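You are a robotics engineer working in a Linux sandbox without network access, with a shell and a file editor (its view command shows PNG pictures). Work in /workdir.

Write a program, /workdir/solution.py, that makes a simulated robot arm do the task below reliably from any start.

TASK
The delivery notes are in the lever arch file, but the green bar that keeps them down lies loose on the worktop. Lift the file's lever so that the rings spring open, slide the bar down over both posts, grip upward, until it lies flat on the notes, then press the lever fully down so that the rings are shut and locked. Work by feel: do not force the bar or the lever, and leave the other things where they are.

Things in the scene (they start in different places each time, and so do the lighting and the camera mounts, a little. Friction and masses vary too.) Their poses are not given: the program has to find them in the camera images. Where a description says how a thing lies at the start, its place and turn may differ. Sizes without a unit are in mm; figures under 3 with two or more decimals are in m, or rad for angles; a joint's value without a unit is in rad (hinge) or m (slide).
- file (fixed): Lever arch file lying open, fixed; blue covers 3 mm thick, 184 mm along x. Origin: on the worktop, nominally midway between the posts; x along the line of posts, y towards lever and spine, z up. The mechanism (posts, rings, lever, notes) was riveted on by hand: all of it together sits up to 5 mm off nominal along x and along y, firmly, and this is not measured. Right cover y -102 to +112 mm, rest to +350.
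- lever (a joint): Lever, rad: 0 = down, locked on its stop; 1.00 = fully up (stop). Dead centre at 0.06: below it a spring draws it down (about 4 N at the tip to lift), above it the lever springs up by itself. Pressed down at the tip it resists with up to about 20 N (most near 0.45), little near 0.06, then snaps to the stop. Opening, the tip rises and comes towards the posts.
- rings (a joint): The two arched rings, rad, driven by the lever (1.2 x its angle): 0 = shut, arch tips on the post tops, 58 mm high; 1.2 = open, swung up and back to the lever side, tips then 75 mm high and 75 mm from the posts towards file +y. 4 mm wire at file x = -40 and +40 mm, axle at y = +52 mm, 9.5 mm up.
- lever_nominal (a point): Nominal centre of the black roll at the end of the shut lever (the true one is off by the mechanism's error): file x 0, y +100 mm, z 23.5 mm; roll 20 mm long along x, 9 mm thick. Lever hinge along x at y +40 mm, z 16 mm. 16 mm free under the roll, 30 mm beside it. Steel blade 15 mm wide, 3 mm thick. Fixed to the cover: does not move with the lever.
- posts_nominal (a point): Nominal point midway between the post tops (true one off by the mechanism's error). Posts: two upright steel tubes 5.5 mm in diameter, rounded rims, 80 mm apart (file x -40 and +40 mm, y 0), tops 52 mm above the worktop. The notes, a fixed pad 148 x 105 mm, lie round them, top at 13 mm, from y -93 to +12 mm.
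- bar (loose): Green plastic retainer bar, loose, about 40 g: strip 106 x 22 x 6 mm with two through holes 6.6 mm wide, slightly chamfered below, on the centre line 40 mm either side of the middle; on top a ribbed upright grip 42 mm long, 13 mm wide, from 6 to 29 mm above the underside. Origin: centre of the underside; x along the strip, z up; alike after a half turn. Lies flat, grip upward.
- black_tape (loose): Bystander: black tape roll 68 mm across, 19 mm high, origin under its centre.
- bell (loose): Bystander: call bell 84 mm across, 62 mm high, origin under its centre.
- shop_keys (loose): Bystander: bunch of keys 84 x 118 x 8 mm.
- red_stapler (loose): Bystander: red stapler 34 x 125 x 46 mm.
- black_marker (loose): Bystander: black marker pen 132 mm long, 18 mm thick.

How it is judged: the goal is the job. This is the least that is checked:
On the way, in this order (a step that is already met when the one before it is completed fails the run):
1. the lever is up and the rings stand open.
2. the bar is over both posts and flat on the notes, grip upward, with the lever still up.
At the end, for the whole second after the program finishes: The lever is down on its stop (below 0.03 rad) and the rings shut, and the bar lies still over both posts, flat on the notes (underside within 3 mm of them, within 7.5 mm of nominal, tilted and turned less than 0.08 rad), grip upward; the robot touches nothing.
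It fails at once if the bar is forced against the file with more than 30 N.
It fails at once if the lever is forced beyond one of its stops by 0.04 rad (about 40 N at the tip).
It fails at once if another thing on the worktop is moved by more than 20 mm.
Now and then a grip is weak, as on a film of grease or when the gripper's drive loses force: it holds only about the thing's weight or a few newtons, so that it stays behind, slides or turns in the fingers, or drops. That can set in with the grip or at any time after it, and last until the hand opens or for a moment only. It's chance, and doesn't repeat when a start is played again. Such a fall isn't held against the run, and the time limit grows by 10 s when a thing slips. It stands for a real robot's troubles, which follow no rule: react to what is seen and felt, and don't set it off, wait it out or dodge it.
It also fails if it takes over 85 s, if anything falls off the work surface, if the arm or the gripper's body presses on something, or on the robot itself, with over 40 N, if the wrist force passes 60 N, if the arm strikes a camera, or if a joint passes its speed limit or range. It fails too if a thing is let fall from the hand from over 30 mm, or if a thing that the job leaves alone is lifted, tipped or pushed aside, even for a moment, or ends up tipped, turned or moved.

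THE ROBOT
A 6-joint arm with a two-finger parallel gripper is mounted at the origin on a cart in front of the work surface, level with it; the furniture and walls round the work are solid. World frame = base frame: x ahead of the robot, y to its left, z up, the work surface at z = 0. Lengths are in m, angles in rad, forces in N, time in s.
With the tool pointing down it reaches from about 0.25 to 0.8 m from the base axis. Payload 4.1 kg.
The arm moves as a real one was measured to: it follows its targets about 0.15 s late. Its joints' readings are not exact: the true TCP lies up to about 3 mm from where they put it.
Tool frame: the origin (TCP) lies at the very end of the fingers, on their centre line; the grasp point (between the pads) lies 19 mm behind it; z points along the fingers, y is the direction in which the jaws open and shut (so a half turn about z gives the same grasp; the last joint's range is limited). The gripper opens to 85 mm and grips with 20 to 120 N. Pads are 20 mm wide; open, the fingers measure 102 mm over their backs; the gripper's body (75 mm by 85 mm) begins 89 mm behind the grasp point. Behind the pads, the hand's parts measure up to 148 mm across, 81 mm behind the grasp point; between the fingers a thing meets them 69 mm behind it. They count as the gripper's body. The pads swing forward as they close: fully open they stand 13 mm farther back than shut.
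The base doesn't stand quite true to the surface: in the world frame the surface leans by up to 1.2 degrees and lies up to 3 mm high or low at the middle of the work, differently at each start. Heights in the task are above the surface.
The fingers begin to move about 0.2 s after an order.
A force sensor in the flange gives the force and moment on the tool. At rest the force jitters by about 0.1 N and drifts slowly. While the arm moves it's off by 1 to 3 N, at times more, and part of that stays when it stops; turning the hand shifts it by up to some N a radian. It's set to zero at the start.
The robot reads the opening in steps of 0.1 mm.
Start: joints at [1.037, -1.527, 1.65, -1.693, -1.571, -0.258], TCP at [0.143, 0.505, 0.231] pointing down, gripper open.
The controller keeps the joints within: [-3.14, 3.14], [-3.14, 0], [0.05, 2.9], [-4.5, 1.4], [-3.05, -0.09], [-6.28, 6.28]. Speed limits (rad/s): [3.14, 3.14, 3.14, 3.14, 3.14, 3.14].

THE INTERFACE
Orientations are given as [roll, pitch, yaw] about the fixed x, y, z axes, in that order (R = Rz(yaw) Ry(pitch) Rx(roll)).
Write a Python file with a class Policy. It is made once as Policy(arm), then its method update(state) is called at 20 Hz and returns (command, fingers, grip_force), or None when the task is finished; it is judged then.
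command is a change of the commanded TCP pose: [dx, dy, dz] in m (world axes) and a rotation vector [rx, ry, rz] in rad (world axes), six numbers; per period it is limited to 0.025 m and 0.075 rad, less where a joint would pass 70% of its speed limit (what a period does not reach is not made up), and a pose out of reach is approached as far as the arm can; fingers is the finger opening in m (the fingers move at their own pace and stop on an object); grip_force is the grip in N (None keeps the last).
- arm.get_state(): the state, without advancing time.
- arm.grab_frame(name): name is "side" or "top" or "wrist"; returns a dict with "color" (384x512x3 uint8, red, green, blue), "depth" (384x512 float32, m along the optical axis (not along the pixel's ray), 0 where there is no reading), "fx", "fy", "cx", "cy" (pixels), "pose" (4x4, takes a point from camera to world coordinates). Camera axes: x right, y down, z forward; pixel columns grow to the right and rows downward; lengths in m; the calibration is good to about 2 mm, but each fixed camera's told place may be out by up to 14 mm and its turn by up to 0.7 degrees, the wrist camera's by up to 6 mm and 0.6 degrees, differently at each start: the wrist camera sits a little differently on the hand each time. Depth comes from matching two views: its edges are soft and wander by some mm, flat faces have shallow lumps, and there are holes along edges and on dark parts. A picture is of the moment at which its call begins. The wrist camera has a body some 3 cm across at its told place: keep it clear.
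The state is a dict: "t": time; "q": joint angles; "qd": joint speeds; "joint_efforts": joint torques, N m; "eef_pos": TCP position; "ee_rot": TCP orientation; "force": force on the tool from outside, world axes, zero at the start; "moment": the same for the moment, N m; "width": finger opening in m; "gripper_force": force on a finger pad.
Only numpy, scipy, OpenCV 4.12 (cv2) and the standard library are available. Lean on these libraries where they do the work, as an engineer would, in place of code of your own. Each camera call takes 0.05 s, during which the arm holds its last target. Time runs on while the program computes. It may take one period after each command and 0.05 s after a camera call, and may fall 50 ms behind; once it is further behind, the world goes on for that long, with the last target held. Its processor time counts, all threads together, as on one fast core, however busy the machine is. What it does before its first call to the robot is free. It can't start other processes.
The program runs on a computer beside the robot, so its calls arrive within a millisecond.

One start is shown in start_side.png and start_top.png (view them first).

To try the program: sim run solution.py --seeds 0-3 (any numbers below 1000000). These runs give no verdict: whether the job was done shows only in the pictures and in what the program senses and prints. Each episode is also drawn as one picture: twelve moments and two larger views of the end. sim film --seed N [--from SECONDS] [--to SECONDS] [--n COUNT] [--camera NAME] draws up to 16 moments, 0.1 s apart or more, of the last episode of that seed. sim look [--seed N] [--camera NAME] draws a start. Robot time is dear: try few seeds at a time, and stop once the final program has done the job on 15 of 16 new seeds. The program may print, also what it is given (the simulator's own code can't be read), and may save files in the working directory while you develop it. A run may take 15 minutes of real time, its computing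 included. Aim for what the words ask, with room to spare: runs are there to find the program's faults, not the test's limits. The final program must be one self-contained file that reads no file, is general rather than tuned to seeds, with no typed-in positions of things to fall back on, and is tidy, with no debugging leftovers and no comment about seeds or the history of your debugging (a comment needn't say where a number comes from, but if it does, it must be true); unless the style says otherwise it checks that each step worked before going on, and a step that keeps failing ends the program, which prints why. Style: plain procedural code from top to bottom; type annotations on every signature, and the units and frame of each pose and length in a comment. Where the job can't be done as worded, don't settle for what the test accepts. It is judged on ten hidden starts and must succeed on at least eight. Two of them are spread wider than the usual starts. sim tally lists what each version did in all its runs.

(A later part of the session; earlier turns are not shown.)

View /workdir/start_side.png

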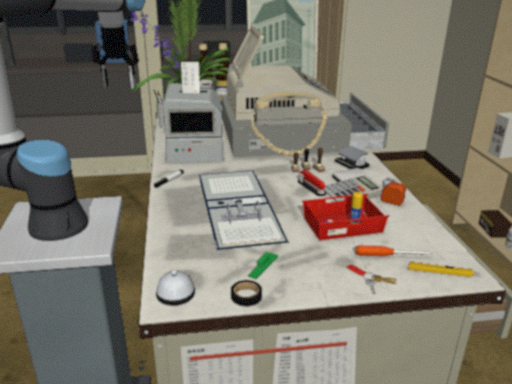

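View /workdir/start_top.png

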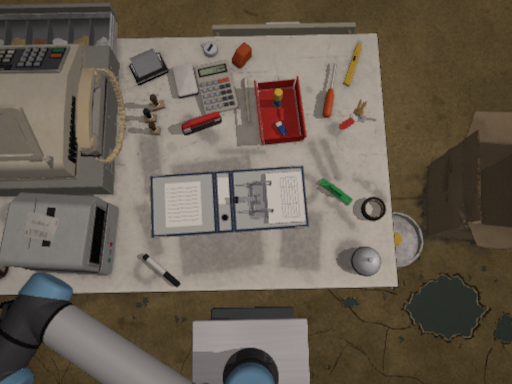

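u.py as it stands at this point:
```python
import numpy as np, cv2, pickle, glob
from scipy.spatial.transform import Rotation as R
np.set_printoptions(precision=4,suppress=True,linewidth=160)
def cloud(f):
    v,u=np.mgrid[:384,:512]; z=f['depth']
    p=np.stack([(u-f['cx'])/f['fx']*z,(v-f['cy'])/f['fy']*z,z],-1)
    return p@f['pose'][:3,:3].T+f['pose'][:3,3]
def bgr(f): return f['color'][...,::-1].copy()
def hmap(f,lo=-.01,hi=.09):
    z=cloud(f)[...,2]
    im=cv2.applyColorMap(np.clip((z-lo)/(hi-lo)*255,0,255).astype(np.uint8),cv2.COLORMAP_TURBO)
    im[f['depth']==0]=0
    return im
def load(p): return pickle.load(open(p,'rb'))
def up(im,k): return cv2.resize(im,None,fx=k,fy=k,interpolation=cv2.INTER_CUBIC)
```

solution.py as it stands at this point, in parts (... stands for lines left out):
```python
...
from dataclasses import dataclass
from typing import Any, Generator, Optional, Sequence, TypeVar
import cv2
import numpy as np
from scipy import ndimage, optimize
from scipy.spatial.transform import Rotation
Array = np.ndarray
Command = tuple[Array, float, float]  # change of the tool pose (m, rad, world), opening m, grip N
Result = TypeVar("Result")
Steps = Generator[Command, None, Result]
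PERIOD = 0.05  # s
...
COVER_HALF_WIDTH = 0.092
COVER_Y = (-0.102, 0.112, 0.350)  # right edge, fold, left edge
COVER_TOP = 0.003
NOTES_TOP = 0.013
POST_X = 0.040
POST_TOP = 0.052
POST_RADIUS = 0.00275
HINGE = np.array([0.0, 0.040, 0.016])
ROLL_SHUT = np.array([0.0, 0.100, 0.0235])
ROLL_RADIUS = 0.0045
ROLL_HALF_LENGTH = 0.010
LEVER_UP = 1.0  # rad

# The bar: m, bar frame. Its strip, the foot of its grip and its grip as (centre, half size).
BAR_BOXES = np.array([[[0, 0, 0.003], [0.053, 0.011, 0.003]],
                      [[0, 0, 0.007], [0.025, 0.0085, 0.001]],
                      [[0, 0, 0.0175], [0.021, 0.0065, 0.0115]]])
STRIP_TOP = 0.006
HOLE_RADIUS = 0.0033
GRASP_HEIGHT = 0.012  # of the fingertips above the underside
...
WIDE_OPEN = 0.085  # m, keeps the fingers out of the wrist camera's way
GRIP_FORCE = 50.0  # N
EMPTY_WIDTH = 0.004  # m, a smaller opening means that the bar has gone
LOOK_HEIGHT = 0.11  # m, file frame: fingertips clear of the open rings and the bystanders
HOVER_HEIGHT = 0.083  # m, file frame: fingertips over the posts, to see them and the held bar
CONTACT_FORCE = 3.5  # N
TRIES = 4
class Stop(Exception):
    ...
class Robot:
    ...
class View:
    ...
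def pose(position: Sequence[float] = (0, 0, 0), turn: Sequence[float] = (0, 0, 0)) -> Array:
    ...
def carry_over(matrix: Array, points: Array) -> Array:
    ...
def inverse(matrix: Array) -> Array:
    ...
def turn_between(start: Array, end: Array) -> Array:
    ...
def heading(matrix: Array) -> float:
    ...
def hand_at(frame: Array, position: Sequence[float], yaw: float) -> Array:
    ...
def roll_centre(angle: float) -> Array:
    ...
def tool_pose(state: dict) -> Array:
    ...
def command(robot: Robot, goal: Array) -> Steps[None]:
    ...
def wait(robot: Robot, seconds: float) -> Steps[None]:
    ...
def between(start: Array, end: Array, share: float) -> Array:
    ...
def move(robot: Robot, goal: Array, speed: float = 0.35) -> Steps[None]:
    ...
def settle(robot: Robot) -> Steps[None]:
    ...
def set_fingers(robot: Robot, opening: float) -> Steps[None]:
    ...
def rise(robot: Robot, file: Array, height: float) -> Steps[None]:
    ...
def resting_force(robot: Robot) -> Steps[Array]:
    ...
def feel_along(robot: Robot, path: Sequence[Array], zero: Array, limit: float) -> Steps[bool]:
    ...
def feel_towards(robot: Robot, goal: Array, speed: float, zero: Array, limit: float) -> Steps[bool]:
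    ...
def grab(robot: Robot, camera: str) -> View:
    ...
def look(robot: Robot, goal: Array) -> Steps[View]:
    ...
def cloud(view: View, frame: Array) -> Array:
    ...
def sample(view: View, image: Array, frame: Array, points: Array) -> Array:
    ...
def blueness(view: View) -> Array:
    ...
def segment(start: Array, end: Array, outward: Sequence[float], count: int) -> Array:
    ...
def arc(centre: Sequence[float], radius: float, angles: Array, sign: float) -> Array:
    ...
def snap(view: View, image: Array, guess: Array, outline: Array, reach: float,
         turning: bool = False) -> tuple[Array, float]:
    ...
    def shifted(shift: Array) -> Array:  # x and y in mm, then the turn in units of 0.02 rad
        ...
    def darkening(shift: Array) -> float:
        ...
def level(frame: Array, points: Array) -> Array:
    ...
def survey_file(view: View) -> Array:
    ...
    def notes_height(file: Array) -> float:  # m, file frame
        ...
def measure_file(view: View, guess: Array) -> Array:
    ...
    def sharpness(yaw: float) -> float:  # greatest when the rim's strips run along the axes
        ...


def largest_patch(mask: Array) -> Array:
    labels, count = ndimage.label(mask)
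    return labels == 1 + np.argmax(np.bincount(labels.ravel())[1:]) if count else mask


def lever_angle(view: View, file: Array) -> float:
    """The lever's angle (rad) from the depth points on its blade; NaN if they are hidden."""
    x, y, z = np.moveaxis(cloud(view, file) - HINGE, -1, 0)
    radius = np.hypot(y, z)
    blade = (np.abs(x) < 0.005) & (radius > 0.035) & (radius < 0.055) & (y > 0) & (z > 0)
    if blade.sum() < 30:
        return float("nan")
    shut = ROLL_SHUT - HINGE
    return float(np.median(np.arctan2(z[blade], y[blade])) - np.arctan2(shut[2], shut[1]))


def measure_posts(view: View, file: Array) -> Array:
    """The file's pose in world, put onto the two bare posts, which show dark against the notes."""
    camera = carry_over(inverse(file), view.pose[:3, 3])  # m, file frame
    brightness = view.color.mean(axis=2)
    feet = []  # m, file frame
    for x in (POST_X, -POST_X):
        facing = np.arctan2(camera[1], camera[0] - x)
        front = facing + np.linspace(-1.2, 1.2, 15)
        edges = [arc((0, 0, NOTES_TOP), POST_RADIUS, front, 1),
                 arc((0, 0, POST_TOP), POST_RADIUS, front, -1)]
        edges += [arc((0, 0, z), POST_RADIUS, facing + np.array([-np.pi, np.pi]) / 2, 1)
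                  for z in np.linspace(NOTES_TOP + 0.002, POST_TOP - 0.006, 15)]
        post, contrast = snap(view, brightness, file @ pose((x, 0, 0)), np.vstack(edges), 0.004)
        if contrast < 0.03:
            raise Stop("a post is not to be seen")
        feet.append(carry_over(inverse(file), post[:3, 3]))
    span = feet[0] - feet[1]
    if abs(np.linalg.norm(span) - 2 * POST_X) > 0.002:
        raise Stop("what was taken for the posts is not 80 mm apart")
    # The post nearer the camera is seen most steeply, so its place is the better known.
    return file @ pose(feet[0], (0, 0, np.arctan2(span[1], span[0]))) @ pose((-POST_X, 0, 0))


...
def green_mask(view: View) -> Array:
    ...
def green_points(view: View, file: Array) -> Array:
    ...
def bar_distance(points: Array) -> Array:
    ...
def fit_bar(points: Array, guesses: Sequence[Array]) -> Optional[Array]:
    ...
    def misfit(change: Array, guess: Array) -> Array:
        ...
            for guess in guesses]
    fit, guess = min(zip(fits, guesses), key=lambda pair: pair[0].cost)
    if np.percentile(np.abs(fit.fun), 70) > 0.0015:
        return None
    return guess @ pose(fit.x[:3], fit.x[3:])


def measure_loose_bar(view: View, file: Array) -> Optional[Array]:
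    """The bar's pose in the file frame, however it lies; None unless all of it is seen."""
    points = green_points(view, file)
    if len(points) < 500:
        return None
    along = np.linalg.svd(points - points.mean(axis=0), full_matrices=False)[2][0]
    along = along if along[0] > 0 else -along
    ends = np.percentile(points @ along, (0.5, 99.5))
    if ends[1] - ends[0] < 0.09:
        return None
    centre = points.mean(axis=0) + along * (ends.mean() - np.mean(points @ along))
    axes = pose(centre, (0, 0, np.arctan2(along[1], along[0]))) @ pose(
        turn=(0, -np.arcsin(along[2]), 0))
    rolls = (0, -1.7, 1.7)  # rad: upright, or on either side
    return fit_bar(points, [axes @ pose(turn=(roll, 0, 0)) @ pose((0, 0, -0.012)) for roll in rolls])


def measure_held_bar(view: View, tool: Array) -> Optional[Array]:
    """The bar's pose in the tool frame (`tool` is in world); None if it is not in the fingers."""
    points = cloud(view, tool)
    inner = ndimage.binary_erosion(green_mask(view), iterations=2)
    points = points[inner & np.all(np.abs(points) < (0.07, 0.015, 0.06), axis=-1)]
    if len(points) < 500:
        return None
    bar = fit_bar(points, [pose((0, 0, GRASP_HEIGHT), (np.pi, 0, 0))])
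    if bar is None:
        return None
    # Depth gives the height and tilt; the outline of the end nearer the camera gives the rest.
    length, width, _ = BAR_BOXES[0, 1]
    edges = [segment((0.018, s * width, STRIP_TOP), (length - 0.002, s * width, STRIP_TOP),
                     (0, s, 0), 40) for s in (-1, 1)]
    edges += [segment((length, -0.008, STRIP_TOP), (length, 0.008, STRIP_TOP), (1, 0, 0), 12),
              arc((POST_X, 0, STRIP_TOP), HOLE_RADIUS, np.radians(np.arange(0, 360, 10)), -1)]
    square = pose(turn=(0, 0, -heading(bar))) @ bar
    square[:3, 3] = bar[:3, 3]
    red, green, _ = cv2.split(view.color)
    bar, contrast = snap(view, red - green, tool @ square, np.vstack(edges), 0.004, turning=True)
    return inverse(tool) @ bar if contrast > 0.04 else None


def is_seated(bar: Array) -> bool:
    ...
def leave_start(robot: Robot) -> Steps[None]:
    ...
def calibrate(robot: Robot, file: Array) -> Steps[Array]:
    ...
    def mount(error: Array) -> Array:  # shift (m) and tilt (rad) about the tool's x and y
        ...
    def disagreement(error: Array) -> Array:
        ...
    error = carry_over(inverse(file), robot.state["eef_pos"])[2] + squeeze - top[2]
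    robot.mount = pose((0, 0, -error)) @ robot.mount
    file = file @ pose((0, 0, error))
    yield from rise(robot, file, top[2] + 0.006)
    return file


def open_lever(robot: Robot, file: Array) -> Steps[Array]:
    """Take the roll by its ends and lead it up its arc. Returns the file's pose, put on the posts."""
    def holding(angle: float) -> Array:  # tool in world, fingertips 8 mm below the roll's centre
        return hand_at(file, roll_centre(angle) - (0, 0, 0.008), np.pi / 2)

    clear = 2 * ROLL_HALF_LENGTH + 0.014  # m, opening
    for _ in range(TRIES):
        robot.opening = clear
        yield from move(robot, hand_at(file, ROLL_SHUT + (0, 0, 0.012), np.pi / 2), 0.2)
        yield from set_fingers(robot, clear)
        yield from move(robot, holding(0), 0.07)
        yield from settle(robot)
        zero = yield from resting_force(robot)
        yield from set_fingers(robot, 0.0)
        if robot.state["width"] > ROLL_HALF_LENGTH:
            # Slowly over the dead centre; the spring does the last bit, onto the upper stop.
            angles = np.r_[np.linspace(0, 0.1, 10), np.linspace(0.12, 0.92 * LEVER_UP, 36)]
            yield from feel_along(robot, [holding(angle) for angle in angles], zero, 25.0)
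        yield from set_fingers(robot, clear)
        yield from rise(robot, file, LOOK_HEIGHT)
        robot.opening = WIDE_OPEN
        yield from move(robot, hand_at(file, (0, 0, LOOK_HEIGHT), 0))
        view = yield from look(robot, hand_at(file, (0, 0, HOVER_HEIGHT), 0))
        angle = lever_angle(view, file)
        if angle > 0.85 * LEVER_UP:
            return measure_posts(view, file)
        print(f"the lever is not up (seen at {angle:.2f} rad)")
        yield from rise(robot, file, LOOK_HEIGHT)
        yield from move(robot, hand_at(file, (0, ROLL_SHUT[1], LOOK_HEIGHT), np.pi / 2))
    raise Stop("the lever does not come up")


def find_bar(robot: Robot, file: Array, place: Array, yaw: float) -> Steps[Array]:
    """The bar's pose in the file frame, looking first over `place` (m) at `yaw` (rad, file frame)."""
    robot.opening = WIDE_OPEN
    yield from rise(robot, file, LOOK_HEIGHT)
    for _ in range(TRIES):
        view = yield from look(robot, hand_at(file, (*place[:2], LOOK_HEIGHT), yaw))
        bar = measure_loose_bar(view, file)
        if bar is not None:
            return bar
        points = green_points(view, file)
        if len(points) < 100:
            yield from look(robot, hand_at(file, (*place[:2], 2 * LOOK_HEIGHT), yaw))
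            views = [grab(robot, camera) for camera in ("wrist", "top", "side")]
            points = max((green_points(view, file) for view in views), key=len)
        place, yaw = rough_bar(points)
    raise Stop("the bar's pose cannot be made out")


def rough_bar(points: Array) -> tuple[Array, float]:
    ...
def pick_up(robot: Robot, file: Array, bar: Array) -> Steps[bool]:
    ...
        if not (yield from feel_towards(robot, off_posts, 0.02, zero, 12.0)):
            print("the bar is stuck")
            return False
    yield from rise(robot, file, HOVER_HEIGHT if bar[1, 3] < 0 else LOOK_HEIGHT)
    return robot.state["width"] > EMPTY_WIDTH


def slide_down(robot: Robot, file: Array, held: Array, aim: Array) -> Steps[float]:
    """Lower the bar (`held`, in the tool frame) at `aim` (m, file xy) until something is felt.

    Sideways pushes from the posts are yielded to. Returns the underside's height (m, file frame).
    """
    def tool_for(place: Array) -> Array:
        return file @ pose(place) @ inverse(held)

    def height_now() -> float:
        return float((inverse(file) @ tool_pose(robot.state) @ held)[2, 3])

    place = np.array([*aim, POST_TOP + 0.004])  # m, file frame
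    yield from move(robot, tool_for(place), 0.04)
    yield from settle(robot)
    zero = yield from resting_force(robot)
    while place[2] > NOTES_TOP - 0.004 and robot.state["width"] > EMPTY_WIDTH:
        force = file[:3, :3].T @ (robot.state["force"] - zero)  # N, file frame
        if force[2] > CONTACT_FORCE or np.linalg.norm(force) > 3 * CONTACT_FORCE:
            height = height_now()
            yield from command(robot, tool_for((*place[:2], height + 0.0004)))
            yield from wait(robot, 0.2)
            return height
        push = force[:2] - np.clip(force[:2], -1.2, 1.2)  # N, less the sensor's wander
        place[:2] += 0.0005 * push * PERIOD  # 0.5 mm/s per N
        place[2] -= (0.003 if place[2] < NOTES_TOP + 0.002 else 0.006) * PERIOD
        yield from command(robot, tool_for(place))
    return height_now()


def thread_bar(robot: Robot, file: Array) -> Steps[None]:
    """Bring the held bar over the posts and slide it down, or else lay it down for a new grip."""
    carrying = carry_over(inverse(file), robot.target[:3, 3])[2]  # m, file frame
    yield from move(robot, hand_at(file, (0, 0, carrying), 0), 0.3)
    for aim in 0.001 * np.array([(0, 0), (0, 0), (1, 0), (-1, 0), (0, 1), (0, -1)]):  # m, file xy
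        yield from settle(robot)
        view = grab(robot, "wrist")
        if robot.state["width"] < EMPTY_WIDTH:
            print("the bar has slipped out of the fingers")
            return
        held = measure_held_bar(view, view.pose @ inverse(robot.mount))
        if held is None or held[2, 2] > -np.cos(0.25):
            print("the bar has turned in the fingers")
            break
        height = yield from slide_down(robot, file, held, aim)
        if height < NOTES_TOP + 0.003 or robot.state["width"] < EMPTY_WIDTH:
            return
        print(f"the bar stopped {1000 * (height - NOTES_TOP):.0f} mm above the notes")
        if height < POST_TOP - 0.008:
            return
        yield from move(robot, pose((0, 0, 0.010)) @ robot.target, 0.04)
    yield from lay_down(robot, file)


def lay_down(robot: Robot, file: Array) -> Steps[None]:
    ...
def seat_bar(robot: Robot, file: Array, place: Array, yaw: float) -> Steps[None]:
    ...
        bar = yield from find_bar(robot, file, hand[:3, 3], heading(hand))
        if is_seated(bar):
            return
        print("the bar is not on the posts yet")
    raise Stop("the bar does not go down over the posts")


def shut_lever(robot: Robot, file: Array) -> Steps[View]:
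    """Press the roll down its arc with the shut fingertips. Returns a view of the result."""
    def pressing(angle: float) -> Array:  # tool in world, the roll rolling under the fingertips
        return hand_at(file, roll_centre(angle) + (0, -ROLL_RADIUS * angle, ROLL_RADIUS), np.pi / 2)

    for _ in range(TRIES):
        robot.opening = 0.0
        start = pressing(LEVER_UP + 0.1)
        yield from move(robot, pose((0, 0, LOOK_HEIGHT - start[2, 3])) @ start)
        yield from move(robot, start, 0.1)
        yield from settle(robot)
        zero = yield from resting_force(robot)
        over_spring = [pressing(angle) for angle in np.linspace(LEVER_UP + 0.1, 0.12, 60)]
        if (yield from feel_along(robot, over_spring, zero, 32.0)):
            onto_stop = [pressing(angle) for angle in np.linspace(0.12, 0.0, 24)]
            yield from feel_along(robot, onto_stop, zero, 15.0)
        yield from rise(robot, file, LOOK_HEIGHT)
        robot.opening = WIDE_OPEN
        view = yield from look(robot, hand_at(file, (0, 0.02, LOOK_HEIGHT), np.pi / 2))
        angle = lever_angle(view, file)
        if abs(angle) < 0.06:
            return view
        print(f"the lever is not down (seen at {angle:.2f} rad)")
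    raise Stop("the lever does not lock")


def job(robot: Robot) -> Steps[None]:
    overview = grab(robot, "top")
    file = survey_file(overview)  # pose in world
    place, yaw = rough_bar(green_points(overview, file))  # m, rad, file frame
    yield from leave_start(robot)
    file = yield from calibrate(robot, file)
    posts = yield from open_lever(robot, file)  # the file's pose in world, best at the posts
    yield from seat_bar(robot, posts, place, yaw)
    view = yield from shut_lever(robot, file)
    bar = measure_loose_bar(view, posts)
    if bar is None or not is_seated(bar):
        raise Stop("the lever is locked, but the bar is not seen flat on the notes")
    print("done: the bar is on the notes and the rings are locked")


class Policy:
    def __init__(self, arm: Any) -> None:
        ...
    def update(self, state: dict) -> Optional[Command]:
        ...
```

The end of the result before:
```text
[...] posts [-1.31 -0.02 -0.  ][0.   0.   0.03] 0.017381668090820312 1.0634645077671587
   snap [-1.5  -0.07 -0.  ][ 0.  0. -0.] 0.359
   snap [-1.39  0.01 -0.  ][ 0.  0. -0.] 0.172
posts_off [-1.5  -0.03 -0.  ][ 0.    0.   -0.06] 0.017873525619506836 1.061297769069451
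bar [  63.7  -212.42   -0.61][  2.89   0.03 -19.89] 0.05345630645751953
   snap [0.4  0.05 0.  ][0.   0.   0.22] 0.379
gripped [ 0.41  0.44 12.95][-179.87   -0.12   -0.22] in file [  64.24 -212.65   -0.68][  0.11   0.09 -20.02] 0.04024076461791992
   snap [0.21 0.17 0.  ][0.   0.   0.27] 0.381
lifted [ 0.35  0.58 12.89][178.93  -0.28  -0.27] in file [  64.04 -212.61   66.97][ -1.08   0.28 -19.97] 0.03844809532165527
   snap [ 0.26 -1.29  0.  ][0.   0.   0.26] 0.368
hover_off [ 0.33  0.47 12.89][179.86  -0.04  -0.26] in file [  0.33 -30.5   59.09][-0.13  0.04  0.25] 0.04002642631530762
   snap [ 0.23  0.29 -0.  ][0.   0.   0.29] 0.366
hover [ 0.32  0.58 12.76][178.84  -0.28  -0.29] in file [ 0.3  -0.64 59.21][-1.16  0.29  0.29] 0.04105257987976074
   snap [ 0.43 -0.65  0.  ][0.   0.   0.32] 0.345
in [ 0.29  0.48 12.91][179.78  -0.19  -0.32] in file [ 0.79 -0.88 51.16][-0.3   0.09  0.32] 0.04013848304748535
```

```bash
cd /workdir; python3 - <<'E'
s=open('solution.py').read()
def rep(a,b):
    global s
    assert s.count(a)==1,a
    s=s.replace(a,b)
rep('''    shut = ROLL_SHUT - HINGE
    return float(np.median(np.arctan2(z[blade], y[blade])) - np.arctan2(shut[2], shut[1]))
''','''    return float(np.median(np.arctan2(z[blade], y[blade])) - BLADE_SHUT)
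''')
rep('''LEVER_UP = 1.0  # rad
''','''LEVER_UP = 1.0  # rad
BLADE_SHUT = 0.19  # rad, rise of the shut blade's top face as seen from the hinge
''')
rep('''    square = pose(turn=(0, 0, -heading(bar))) @ bar
    square[:3, 3] = bar[:3, 3]
''','''    # The pads keep the bar central and square; it can only slide along them and turn between them.
    square = pose((bar[0, 3], 0, bar[2, 3]), (0, -np.arcsin(bar[2, 0]), 0)) @ pose(turn=(np.pi, 0, 0))
''')
rep('''    return fit_bar(points, [axes @ pose(turn=(roll, 0, 0)) @ pose((0, 0, -0.012)) for roll in rolls])
''','''    bar = fit_bar(points, [axes @ pose(turn=(roll, 0, 0)) @ pose((0, 0, -0.012)) for roll in rolls])
    if bar is not None and bar[2, 2] > 0 and abs(bar[2, 1]) < 0.12:
        # The strip is too narrow for depth to tell a slight roll from none.
        bar = bar @ pose(turn=(-np.arcsin(bar[2, 1]), 0, 0))
    return bar
''')
rep("if abs(angle) < 0.06:","if abs(angle) < 0.03:")
open('solution.py','w').write(s)
E
cat > dev.py <<'E'
exec(open('/workdir/solution.py').read())
import pickle, inspect
np.set_printoptions(precision=4,suppress=True,linewidth=160)
G=globals(); LOG=[]; SHOTS=[]; NOW={'t':0,'step':''}
def sp(T): return str((T[:3,3]*1e3).round(2))+str(np.degrees(Rotation.from_matrix(T[:3,:3]).as_euler('xyz')).round(2)) if T is not None else None
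def wrap(name,fmt):
    fn=G[name]
    if inspect.isgeneratorfunction(fn):
        def w(*a,**k):
            t0=NOW['t']; old=NOW['step']; NOW['step']=name; r=yield from fn(*a,**k); NOW['step']=old; print('  [%.1f-%.1f]'%(t0,NOW['t']),name,fmt(r,a)); return r
    else:
        def w(*a,**k):
            r=fn(*a,**k); print('  [%.1f]'%NOW['t'],name,fmt(r,a)); return r
    G[name]=w
wrap('calibrate',lambda r,a:(NOW.update(F=r),sp(a[0].mount@inverse(a[0].told_mount)))[1])
wrap('measure_posts',lambda r,a:sp(inverse(a[1])@r))
wrap('lever_angle',lambda r,a:round(r,3))
wrap('measure_loose_bar',lambda r,a:sp(r))
wrap('measure_held_bar',lambda r,a:sp(r))
wrap('slide_down',lambda r,a:round(r*1e3,2))
for n in('open_lever','shut_lever','lay_down'): wrap(n,lambda r,a:'')
wrap('pick_up',lambda r,a:r)
_P=Policy
class Spy:
    def __init__(s,arm): s.a=arm
    def get_state(s): return s.a.get_state()
    def grab_frame(s,n):
        f=s.a.grab_frame(n); SHOTS.append(dict(f,label='%s %.1f'%(n,NOW['t']),cam=n,F=NOW.get('F'),mount=NOW.get('mount'))); return f
class Policy(_P):
    def __init__(s,arm): super().__init__(Spy(arm))
    def hook(s,r): return r
    def update(s,st):
        NOW['t']=st['t']; NOW['mount']=(s.robot.told_mount,s.robot.mount); LOG.append(dict(st,cmd=s.robot.target.copy(),step=NOW['step']))
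        try: r=super().update(st)
        except Exception:
            import traceback; print(traceback.format_exc()); r=None
        if r is None:
            tag='%06d'%(abs(SHOTS[1]['pose'][0,3])*1e6); print('  log',tag)
            pickle.dump((SHOTS,LOG,NOW.get('F')),open(f'/workdir/d/run_{tag}.pkl','wb'))
            return None
        return s.hook(r)
E
sim run dev.py --seeds 0-2
```

```text
seed 0: ran (44.45 s, 0.2 s of it while the program computed)
  peaks (forces smoothed over 0.04 s; joint_speed as a share of its limit): {'wrist_N': 10.93, 'joint_speed': 0.42}
  printed:
      [0.9-8.8] calibrate [ 2.97 -2.49  1.13][-0.46  0.13 -0.  ]
      [16.4] lever_angle 0.994
      [16.4] measure_posts [-0.98 -0.06 -0.  ][ 0.    0.   -0.02]
      [8.8-16.4] open_lever 
      [18.5] measure_loose_bar [ 227.86 -199.58   -0.43][ -0.    -0.03 -20.18]
      [18.5-22.0] pick_up True
      [23.9] measure_held_bar [ 0.88  0.18 12.5 ][180.     0.02  -0.25]
      [23.9-33.0] slide_down 12.54
      [34.5] measure_loose_bar [-0.96  0.08 12.84][-0.    0.08  0.12]
      [43.1] lever_angle -0.008
      [34.5-43.1] shut_lever 
      [43.1] measure_loose_bar [ 0.39 -0.33 12.89][ 0.   -0.02 -0.32]
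    done: the bar is on the notes and the rings are locked
      log 246359
seed 1: ran (44.69 s, 0.09 s of it while the program computed)
  peaks (forces smoothed over 0.04 s; joint_speed as a share of its limit): {'wrist_N': 11.22, 'joint_speed': 0.42}
  printed:
      [0.9-8.6] calibrate [2.17 3.53 0.09][-0.12  0.15 -0.  ]
      [16.3] lever_angle 1.0
      [16.3] measure_posts [-1.17  0.05 -0.  ][-0.    0.    0.02]
      [8.6-16.3] open_lever 
      [18.1] measure_loose_bar [  64.87 -211.88   -0.64][ -0.    -0.03 -20.22]
      [18.1-21.6] pick_up True
      [23.1] measure_held_bar [ 0.75  0.58 12.22][-180.     -0.14   -0.31]
      [23.1-33.1] slide_down 9.64
      [34.6] measure_loose_bar [-1.07  0.25 12.83][ 0.   -0.06 -0.69]
      [43.3] lever_angle -0.007
      [34.6-43.3] shut_lever 
      [43.3] measure_loose_bar [-0.3   0.31 12.98][ 0.   -0.05 -0.53]
    done: the bar is on the notes and the rings are locked
      log 258001
seed 2: ran (44.52 s, 0.17 s of it while the program computed)
  peaks (forces smoothed over 0.04 s; joint_speed as a share of its limit): {'wrist_N': 11.42, 'joint_speed': 0.41}
  printed:
      [0.9-8.3] calibrate [ 4.26 -1.88 -2.63][0.29 0.01 0.  ]
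      [16.0] lever_angle 0.999
      [16.0] measure_posts [-0.39 -0.02 -0.  ][-0.   0.  -0.1]
      [8.3-16.0] open_lever 
      [17.9] measure_loose_bar [  88.84 -248.07   -0.86][ -0.     0.06 -57.49]
      [17.9-21.4] pick_up True
      [23.1] measure_held_bar [ 0.48  0.07 11.92][-180.      0.03    0.48]
      [23.1-32.9] slide_down 9.46
      [34.5] measure_loose_bar [-1.06 -0.46 12.95][ 0.   -0.02  0.72]
      [43.1] lever_angle -0.005
      [34.5-43.1] shut_lever 
      [43.1] measure_loose_bar [-0.29 -0.37 13.  ][0.   0.29 0.08]
    done: the bar is on the notes and the rings are locked
      log 224211
seed 0 drawn, picture: /workdir/pics/film_9_0.png
seed 1 drawn, picture: /workdir/pics/film_9_1.png
seed 2 drawn, picture: /workdir/pics/film_9_2.png
3 run
```

```bash
cd /workdir; cat > lg.py <<'E'
from u import *
import sys
sh,log,F=load(f'd/run_{sys.argv[1]}.pkl'); Fi=np.linalg.inv(F); t0,t1=map(float,sys.argv[2:4]); k=int(sys.argv[4]) if len(sys.argv)>4 else 1
for l in [l for l in log if t0<=l['t']<=t1][::k]:
    print('%.2f'%l['t'],l['step'],((Fi@l['cmd'][:,3])[:3]*1e3).round(1),((Fi@np.r_[l['eef_pos'],1])[:3]*1e3).round(1),(Fi[:3,:3]@l['force']).round(1),(Fi[:3,:3]@l['moment']).round(2),round(l['width']*1e3,1),round(l['gripper_force'],1))
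E
python3 lg.py 246359 31.5 33.6 2; echo; python3 lg.py 258001 23 33.6 5; echo;  python3 lg.py 224211 30.5 33.4 2; echo; python3 lg.py 224211 36.5 42 3
```

View /workdir/pics/film_9_1.png

```text
31.50 slide_down [-1.9  0.1 28.9] [-1.9  0.2 29.7] [ 6.2 -5.9  0.2] [-0.22 -0.21 -0.08] 8.3 52.1
31.60 slide_down [-1.9  0.1 28.3] [-1.9  0.1 29.1] [ 6.1 -6.2  0.2] [-0.22 -0.2  -0.08] 8.3 52.1
31.70 slide_down [-1.9  0.1 27.7] [-1.9  0.1 28.6] [ 6.3 -5.9  0.2] [-0.22 -0.21 -0.07] 8.3 52.1
31.80 slide_down [-1.9  0.1 27.2] [-1.9  0.1 27.9] [ 6.2 -6.2  0.5] [-0.22 -0.2  -0.08] 8.3 52.1
31.90 slide_down [-1.9  0.1 26.9] [-1.9  0.1 27.5] [ 6.2 -6.  -0.1] [-0.21 -0.21 -0.08] 8.3 52.1
32.00 slide_down [-1.9  0.1 26.6] [-1.9  0.1 27.1] [ 6.4 -5.9  0.2] [-0.22 -0.22 -0.08] 8.3 52.1
32.10 slide_down [-1.9  0.1 26.3] [-1.9  0.1 26.8] [ 6.3 -6.   0.1] [-0.22 -0.21 -0.07] 8.3 52.1
32.20 slide_down [-1.9  0.1 26. ] [-1.9  0.1 26.5] [ 6.3 -6.   0.3] [-0.21 -0.22 -0.07] 8.3 52.1
32.30 slide_down [-1.9  0.1 25.7] [-1.9  0.1 26.2] [ 6.5 -6.1  0.4] [-0.22 -0.2  -0.07] 8.3 52.1
32.40 slide_down [-1.9  0.1 25.4] [-1.9  0.1 25.9] [ 6.1 -5.6  0.2] [-0.22 -0.21 -0.07] 8.3 52.1
32.50 slide_down [-1.9  0.1 25.1] [-1.9  0.1 25.6] [ 6.  -5.6  0.3] [-0.22 -0.2  -0.08] 8.3 52.1
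32.60 slide_down [-1.9  0.1 24.8] [-1.9  0.1 25.3] [ 6.  -6.1  0.4] [-0.22 -0.21 -0.08] 8.3 52.1
32.70 slide_down [-1.9  0.1 24.5] [-1.8  0.1 25. ] [ 5.3 -5.9  4.6] [-0.13  0.09 -0.07] 8.3 52.5
32.80 slide_down [-1.9  0.1 25.4] [-1.7  0.1 25.1] [ 6.5 -6.2  1.3] [-0.23 -0.31 -0.08] 8.3 52.2
32.90 slide_down [-1.9  0.1 25.4] [-1.9  0.1 25.3] [ 5.8 -5.9  0.5] [-0.22 -0.2  -0.07] 8.3 52.1
33.00  [-1.9  0.1 25.4] [-1.9  0.1 25.4] [ 5.9 -6.1  0.6] [-0.21 -0.19 -0.07] 8.3 52.1
33.10  [-1.9  0.1 25.4] [-1.9  0.1 25.4] [ 5.8 -6.   0.7] [-0.21 -0.2  -0.07] 8.3 52.1
33.20  [-1.9  0.1 25.4] [-1.9  0.1 25.4] [ 5.9 -6.2  0.8] [-0.21 -0.2  -0.07] 14.3 0.0
33.30  [-1.9  0.1 25.4] [-1.9  0.1 25.4] [ 5.9 -6.1  0.5] [-0.21 -0.19 -0.07] 27.5 0.0
33.40  [-1.9  0.1 25.4] [-1.9  0.1 25.4] [ 6.  -5.9  0.5] [-0.22 -0.21 -0.08] 28.0 0.0
33.50  [-1.9  0.1 30.8] [-1.9  0.2 25.7] [ 6.  -5.7  0.3] [-0.22 -0.21 -0.06] 28.0 0.0
33.60  [-1.9  0.1 44.5] [-2.1  0.2 29.5] [ 6.9 -6.3 -1.3] [-0.23 -0.2  -0.08] 28.0 0.0

23.04  [-1.2  0.  83. ] [-1.1 -0.2 83. ] [-4.9  0.4 -0.5] [ 0.01  0.   -0.02] 8.3 52.1
23.34 slide_down [-1.4  0.2 79.2] [-1.2  0.1 82.2] [-5.3  0.3 -0. ] [-0.   -0.   -0.02] 8.3 52.1
23.59 slide_down [-1.8  0.5 70.5] [-1.6  0.4 75.2] [-5.   0.5  0.2] [ 0.02 -0.   -0.02] 8.3 52.0
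23.84 slide_down [-1.9  0.6 68.2] [-2.   0.6 68.9] [-4.7  0.  -0.2] [ 0.01 -0.   -0.02] 8.3 52.0
24.09 slide_down [-1.9  0.6 68.2] [-2.   0.7 68.2] [-4.6  0.5 -0.2] [ 0.01 -0.   -0.01] 8.3 52.0
24.34 slide_down [-1.9  0.6 66.7] [-2.   0.6 67.5] [-4.7  0.2 -0.1] [-0.   -0.   -0.02] 8.3 52.0
24.59 slide_down [-1.9  0.6 65.2] [-2.   0.7 66.1] [-4.8  0.3 -0.4] [-0.   -0.   -0.02] 8.3 52.0
24.84 slide_down [-1.9  0.6 63.7] [-2.   0.7 64.5] [-5.   0.4  0.2] [-0.   -0.   -0.01] 8.3 52.1
25.09 slide_down [-1.9  0.6 62.2] [-2.   0.7 63. ] [-4.3  0.2  0.2] [-0.01  0.   -0.02] 10.6 20.5
25.34 slide_down [-1.9  0.6 60.7] [-2.   0.7 61.6] [-4.7  0.6  0. ] [ 0.01  0.   -0.01] 10.5 21.9
25.59 slide_down [-1.9  0.6 59.2] [-2.   0.7 60. ] [-4.9  0.7 -0. ] [ 0.   -0.   -0.02] 10.5 21.9
25.84 slide_down [-1.9  0.6 57.7] [-2.   0.7 58.5] [-4.5  0.7 -0.1] [-0.    0.   -0.01] 10.5 21.9
26.09 slide_down [-1.9  0.6 56.2] [-2.   0.6 57. ] [-4.5  0.1 -0. ] [ 0.    0.   -0.03] 10.5 21.9
26.34 slide_down [-1.9  0.6 54.7] [-2.   0.7 55.5] [-4.5  0.7 -0.1] [ 0.01  0.01 -0.01] 10.5 21.9
26.59 slide_down [-1.9  0.6 53.2] [-2.   0.7 54. ] [-4.9  0.6 -0.3] [ 0.01  0.   -0.02] 10.5 21.9
26.84 slide_down [-1.9  0.6 51.7] [-2.   0.6 52.6] [-5.1  0.3  0.1] [ 0.01 -0.01 -0.02] 10.5 21.9
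27.09 slide_down [-1.9  0.6 50.2] [-2.   0.7 51. ] [-4.8  0.5 -0.2] [-0.01  0.01 -0.02] 10.5 21.9
27.34 slide_down [-1.9  0.6 48.7] [-2.   0.7 49.5] [-4.6  0.5 -0.1] [ 0.    0.01 -0.01] 10.5 21.9
27.59 slide_down [-1.9  0.6 47.2] [-2.   0.7 48.1] [-4.8  0.3 -0.2] [-0.    0.   -0.03] 10.5 21.9
27.84 slide_down [-1.9  0.6 45.7] [-2.   0.7 46.5] [-4.8  0.6  0. ] [ 0.01 -0.   -0.01] 10.5 21.9
28.09 slide_down [-1.9  0.6 44.2] [-2.   0.7 45. ] [-4.6  0.5  0.1] [ 0.   -0.   -0.02] 10.5 21.9
28.34 slide_down [-1.9  0.6 42.7] [-2.   0.7 43.5] [-4.3  0.3 -0.2] [ 0.    0.   -0.01] 10.5 21.9
28.59 slide_down [-1.9  0.6 41.2] [-2.   0.7 42. ] [-4.7  0.3  0.1] [ 0.01 -0.   -0.02] 10.5 21.9
28.84 slide_down [-1.9  0.6 39.7] [-2.   0.7 40.5] [-4.8  0.4 -0.1] [ 0.    0.   -0.01] 10.5 21.9
29.09 slide_down [-1.9  0.6 38.2] [-2.   0.7 39.1] [-4.5  0.6 -0.2] [ 0.01  0.01 -0.01] 10.5 21.9
29.34 slide_down [-1.9  0.6 36.7] [-2.   0.7 37.5] [-5.1  0.4 -0.2] [ 0.   -0.   -0.02] 10.5 21.9
29.59 slide_down [-1.9  0.6 35.2] [-2.   0.7 36. ] [-4.4  0.3  0.1] [ 0.   -0.01 -0.01] 10.5 21.9
29.84 slide_down [-1.9  0.6 33.7] [-2.   0.7 34.5] [-4.9  0.1 -0. ] [ 0.01  0.01 -0.02] 10.5 21.9
30.09 slide_down [-1.9  0.6 32.2] [-2.   0.7 33. ] [-5.1  0.5  0.1] [-0.    0.   -0.02] 10.5 21.9
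30.34 slide_down [-1.9  0.6 30.7] [-2.   0.7 31.5] [-4.9  0.8 -0.2] [ 0.01 -0.   -0.02] 10.5 21.9
30.59 slide_down [-1.9  0.6 29.2] [-2.   0.6 30.1] [-4.7  0.5 -0.1] [ 0.    0.   -0.02] 10.5 21.9
30.84 slide_down [-1.9  0.6 27.7] [-2.   0.6 28.6] [-4.5  0.7 -0.1] [ 0.01 -0.   -0.02] 10.5 21.9
31.09 slide_down [-1.9  0.6 26.7] [-2.   0.7 27.1] [-4.6  0.5  0. ] [ 0.01  0.   -0.01] 10.5 21.9
31.34 slide_down [-1.9  0.6 25.9] [-2.   0.7 26.3] [-5.1  0.3  0.1] [ 0.   -0.   -0.02] 10.5 21.9
31.59 slide_down [-1.9  0.6 25.2] [-2.   0.6 25.6] [-5.   0.5  0.1] [-0.    0.   -0.02] 10.5 21.9
31.84 slide_down [-1.9  0.6 24.4] [-1.9  0.6 24.8] [-5.7  0.6  2.7] [ 0.09  0.14 -0.01] 10.5 22.2
32.09 slide_down [-1.9  0.6 23.7] [-1.8  0.6 24.2] [-5.1  1.2  2.9] [ 0.17  0.01 -0.02] 10.5 22.5
32.34 slide_down [-1.9  0.6 22.9] [-1.8  0.6 23.5] [-5.   1.1  2.9] [ 0.17  0.   -0.01] 10.5 22.9
32.59 slide_down [-1.9  0.6 22.2] [-1.8  0.6 22.7] [-5.4  1.   2.7] [ 0.18 -0.   -0.02] 10.5 23.3
32.84 slide_down [-1.9  0.6 21.4] [-1.8  0.6 22. ] [-5.3  1.1  3.1] [ 0.19  0.   -0.01] 10.5 23.7
33.09 slide_down [-1.9  0.6 22.3] [-1.9  0.6 22. ] [-5.3  0.2 -0.1] [ 0.01  0.01 -0.01] 10.5 23.6
33.34  [-1.9  0.6 22.3] [-2.   0.7 22.2] [-5.2  0.5  0.2] [-0.    0.01 -0.02] 10.5 23.6
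33.59  [-1.9  0.6 23.5] [-1.9  0.6 22.3] [-5.3  0.5  0.3] [-0.    0.   -0.02] 28.0 0.0

30.51 slide_down [-0.9  0.1 29.2] [-0.9  0.1 30.1] [-1.9 -1.1 -0.1] [ 0.03 -0.09 -0.04] 10.9 16.0
30.61 slide_down [-0.9  0.1 28.6] [-0.8  0.1 29.5] [-1.7 -0.9 -0. ] [ 0.02 -0.09 -0.04] 10.9 16.0
30.71 slide_down [-0.9  0.1 28. ] [-0.9  0.1 28.9] [-1.9 -1.1  0. ] [ 0.04 -0.09 -0.04] 10.9 16.0
30.81 slide_down [-0.9  0.1 27.4] [-0.9  0.1 28.3] [-1.5 -1.1 -0.1] [ 0.04 -0.08 -0.04] 10.9 16.0
30.91 slide_down [-0.9  0.1 26.8] [-0.9  0.1 27.7] [-1.5 -1.4 -0. ] [ 0.03 -0.09 -0.02] 10.9 16.0
31.01 slide_down [-0.9  0.1 26.5] [-0.8  0.1 27.1] [-1.6 -1.1  0.2] [ 0.03 -0.09 -0.03] 10.9 16.0
31.11 slide_down [-0.9  0.1 26.2] [-0.9  0.1 26.7] [-1.3 -1.3  0.1] [ 0.04 -0.1  -0.04] 10.9 16.0
31.21 slide_down [-0.9  0.1 25.9] [-0.9  0.1 26.3] [-1.7 -1.3  0.1] [ 0.03 -0.09 -0.04] 10.9 16.0
31.31 slide_down [-0.9  0.1 25.6] [-0.8  0.1 26. ] [-1.4 -1.1  0.2] [ 0.03 -0.09 -0.04] 10.9 16.0
31.41 slide_down [-0.9  0.1 25.3] [-0.8  0.1 25.8] [-1.6 -0.9  0. ] [ 0.04 -0.1  -0.03] 10.9 16.0
31.51 slide_down [-0.9  0.1 25. ] [-0.9  0.1 25.4] [-1.4 -0.9  0.1] [ 0.04 -0.1  -0.03] 10.9 16.0
31.61 slide_down [-0.9  0.1 24.7] [-0.8  0.1 25.2] [-1.5 -1.  -0.3] [ 0.04 -0.09 -0.02] 10.9 16.0
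31.71 slide_down [-0.9  0.1 24.4] [-0.8  0.1 24.9] [-1.8 -1.   1.8] [ 0.05  0.02 -0.04] 10.9 16.2
31.81 slide_down [-0.9  0.1 24.1] [-0.8  0.1 24.6] [-1.8 -0.7  2.3] [ 0.09  0.03 -0.03] 10.9 16.3
31.91 slide_down [-0.9  0.1 23.8] [-0.7  0.1 24.4] [-2.  -0.4  2. ] [ 0.09 -0.   -0.03] 10.9 16.4
32.01 slide_down [-0.9  0.1 23.5] [-0.7  0.1 24.1] [-2.  -0.5  2.1] [ 0.1  -0.   -0.03] 10.9 16.5
32.11 slide_down [-0.9  0.1 23.2] [-0.7  0.1 23.8] [-1.8 -0.9  2. ] [ 0.1   0.   -0.03] 10.9 16.7
32.21 slide_down [-0.9  0.1 22.9] [-0.7  0.1 23.5] [-2.  -0.6  1.9] [ 0.11 -0.   -0.02] 10.9 16.8
32.31 slide_down [-0.9  0.1 22.6] [-0.7  0.1 23.2] [-1.8 -0.5  2.2] [ 0.1  -0.   -0.03] 10.9 16.9
32.41 slide_down [-0.9  0.1 22.3] [-0.7  0.1 22.9] [-2.1 -0.9  2.1] [ 0.11 -0.01 -0.03] 10.9 17.0
32.51 slide_down [-0.9  0.1 22. ] [-0.7  0.1 22.6] [-2.2 -0.9  2. ] [ 0.12 -0.01 -0.04] 10.9 17.1
32.61 slide_down [-0.9  0.1 21.7] [-0.7  0.1 22.3] [-2.2 -0.8  2.3] [ 0.11 -0.01 -0.04] 10.9 17.2
32.71 slide_down [-0.9  0.1 21.4] [-0.7  0.1 22. ] [-2.1 -0.8  2.3] [ 0.12 -0.01 -0.04] 10.9 17.4
32.81 slide_down [-0.9  0.1 21.1] [-0.7  0.1 21.7] [-2.  -0.6  2. ] [ 0.11  0.   -0.04] 10.9 17.5
32.91 slide_down [-0.9  0.1 20.8] [-0.7  0.1 21.4] [-2.3 -0.8  2.2] [ 0.11  0.   -0.03] 10.9 17.6
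33.01  [-0.9  0.1 20.8] [-0.7  0.1 21.1] [-1.8 -1.1  2.1] [ 0.12 -0.   -0.03] 10.9 17.7
33.11  [-0.9  0.1 20.8] [-0.6  0.  21.2] [-3.4 -0.5  7.7] [ 0.15  0.41 -0.02] 8.4 55.1
33.21  [-0.9  0.1 20.8] [-0.8  0.  20.9] [-2.1 -1.3  0.2] [-0.02  0.   -0.02] 21.9 0.0
33.31  [-0.9  0.1 20.8] [-0.9  0.1 20.8] [-2.1 -1.4  0.5] [-0.01 -0.01 -0.03] 28.0 0.0

36.51 shut_lever [ 0.  55.7 93.3] [  0.2  55.8 104.2] [-0.2 -0.1  0.8] [-0.02  0.01 -0.  ] 0.0 0.0
36.66 shut_lever [ 0.  55.6 80.7] [ 0.2 55.7 92.5] [0.1 0.2 0.9] [-0.02  0.01  0.01] 0.0 0.0
36.81 shut_lever [ 0.  55.6 77.4] [-0.1 55.6 81.6] [0.1 0.4 0.1] [-0.02  0.01 -0.01] 0.0 0.0
36.96 shut_lever [ 0.  55.6 77.4] [-0.1 55.6 78. ] [0.2 0.2 0.4] [-0.03  0.   -0.01] 0.0 0.0
37.11 shut_lever [ 0.  55.6 77.4] [-0.  55.6 77.4] [0.2 0.1 0.4] [-0.02  0.    0.  ] 0.0 0.0
37.26 shut_lever [ 0.  55.6 77.4] [ 0.  55.6 77.4] [0.3 0.3 0.2] [-0.03  0.    0.  ] 0.0 0.0
37.41 shut_lever [ 0.  58.6 76.3] [ 0.  56.3 77.1] [-0.2  0.2  0.5] [-0.03  0.    0.  ] 0.0 0.0
37.56 shut_lever [ 0.  61.6 75. ] [ 0.  58.8 76.2] [-0.1  0.   0.5] [-0.03  0.01 -0.  ] 0.0 0.0
37.71 shut_lever [ 0.  64.5 73.7] [ 0.1 61.5 75.1] [-0.4 -3.1  3.3] [-0.87  0.19 -0.  ] -0.0 1.4
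37.86 shut_lever [ 0.  67.3 72.2] [ 0.1 64.2 73.8] [-0.9 -3.8  3.9] [-0.98  0.34 -0.  ] -0.0 1.7
38.01 shut_lever [ 0.  70.1 70.6] [ 0.2 67.  72.4] [-1.2 -3.8  4.9] [-1.08  0.4   0.  ] -0.0 2.1
38.16 shut_lever [ 0.  72.8 68.8] [ 0.2 69.7 70.8] [-1.3 -3.8  4.9] [-1.15  0.46  0.  ] -0.0 2.4
38.31 shut_lever [ 0.  75.4 66.9] [ 0.2 72.4 69.1] [-2.  -4.4  5.7] [-1.22  0.53  0.01] -0.0 2.8
38.46 shut_lever [-0.  77.8 64.9] [ 0.2 74.9 67.2] [-1.7 -4.6  6.4] [-1.27  0.6   0.  ] -0.0 3.1
38.61 shut_lever [ 0.  80.2 62.8] [ 0.3 77.4 65.3] [-2.1 -4.2  7.3] [-1.31  0.66  0.01] -0.0 3.5
38.76 shut_lever [-0.  82.5 60.6] [ 0.3 79.7 63.2] [-2.5 -4.3  7.7] [-1.33  0.72  0.01] -0.0 3.9
38.91 shut_lever [ 0.  84.7 58.3] [ 0.3 82.  61. ] [-2.6 -4.4  8.7] [-1.34  0.79  0.01] -0.0 4.2
39.06 shut_lever [ 0.  86.7 55.9] [ 0.4 84.2 58.8] [-3.1 -4.7  9.4] [-1.32  0.86  0.  ] -0.0 4.5
39.21 shut_lever [-0.  88.7 53.5] [ 0.4 86.3 56.4] [-3.1 -4.5 10. ] [-1.29  0.9   0.01] -0.0 4.8
39.36 shut_lever [-0.  90.5 50.9] [ 0.4 88.2 53.9] [-2.8 -4.7 10.6] [-1.24  0.93 -0.  ] -0.0 5.0
39.51 shut_lever [-0.  92.1 48.3] [ 0.4 90.  51.4] [-2.7 -4.4 10.3] [-1.21  0.96  0.01] -0.0 5.1
39.66 shut_lever [ 0.  93.7 45.5] [ 0.4 91.7 48.7] [-2.7 -4.3 10.5] [-1.14  0.96 -0.  ] -0.0 5.1
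39.81 shut_lever [-0.  95.1 42.8] [ 0.4 93.3 46. ] [-3.1 -3.2 10.6] [-1.06  0.91  0.01] -0.0 5.0
39.96 shut_lever [ 0.  96.3 39.9] [ 0.4 94.7 43.2] [-3.  -3.2 10.1] [-0.97  0.82  0.01] -0.0 4.5
40.11 shut_lever [ 0.  97.5 37.1] [ 0.3 96.  40.3] [-2.1 -2.7  7.7] [-0.86  0.68  0.01] -0.0 3.8
40.26 shut_lever [-0.  98.1 35.1] [ 0.3 97.2 37.3] [-1.2 -2.7  6. ] [-0.75  0.43  0.  ] -0.0 2.7
40.41 shut_lever [-0.  98.1 35.1] [ 0.2 97.8 35.7] [-0.4 -2.2  3.6] [-0.71  0.19  0.01] -0.0 1.7
40.56 shut_lever [ 0.  98.4 34.2] [ 0.2 97.9 35.2] [-0.5 -2.4  3.1] [-0.7   0.17  0.01] -0.0 1.4
40.71 shut_lever [-0.  98.7 33.3] [ 0.2 98.2 34.3] [-0.2 -1.9  2.5] [-0.63  0.07  0.  ] -0.0 1.0
40.86 shut_lever [ 0.  99.  32.4] [ 0.1 98.5 33.4] [ 0.2 -1.3  1.6] [-0.4  -0.03 -0.  ] -0.0 0.6
41.01 shut_lever [ 0.  99.2 31.4] [ 0.1 98.9 32.4] [ 0.4 -0.2  1. ] [-0.11 -0.06  0.  ] 0.0 0.2
41.16 shut_lever [ 0.  99.4 30.5] [ 0.  99.2 31.4] [0.2 0.  0.6] [-0.02  0.01  0.  ] 0.0 0.0
41.31 shut_lever [-0.  99.7 29.6] [ 0.  99.5 30.5] [0.1 0.  0.4] [-0.03  0.01  0.  ] 0.0 0.0
41.46 shut_lever [ 0.  99.9 28.6] [ 0.  99.7 29.5] [ 0.2  0.1 -0. ] [-0.02  0.   -0.  ] 0.0 0.0
41.61 shut_lever [  0. 100.  28.] [ 0.  99.9 28.6] [ 0.1  0.2 -0. ] [-0.03  0.01 -0.  ] 0.0 0.0
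41.76 shut_lever [ -0.  100.   29.4] [  0.  100.   28.1] [ 0. -0.  1.] [-0.05  0.05 -0.01] 0.0 0.4
41.91 shut_lever [ -0.  100.   46.5] [ -0.2 100.   31.9] [-0.1  0.4 -0.6] [-0.02  0.01  0.  ] 0.0 0.0
```

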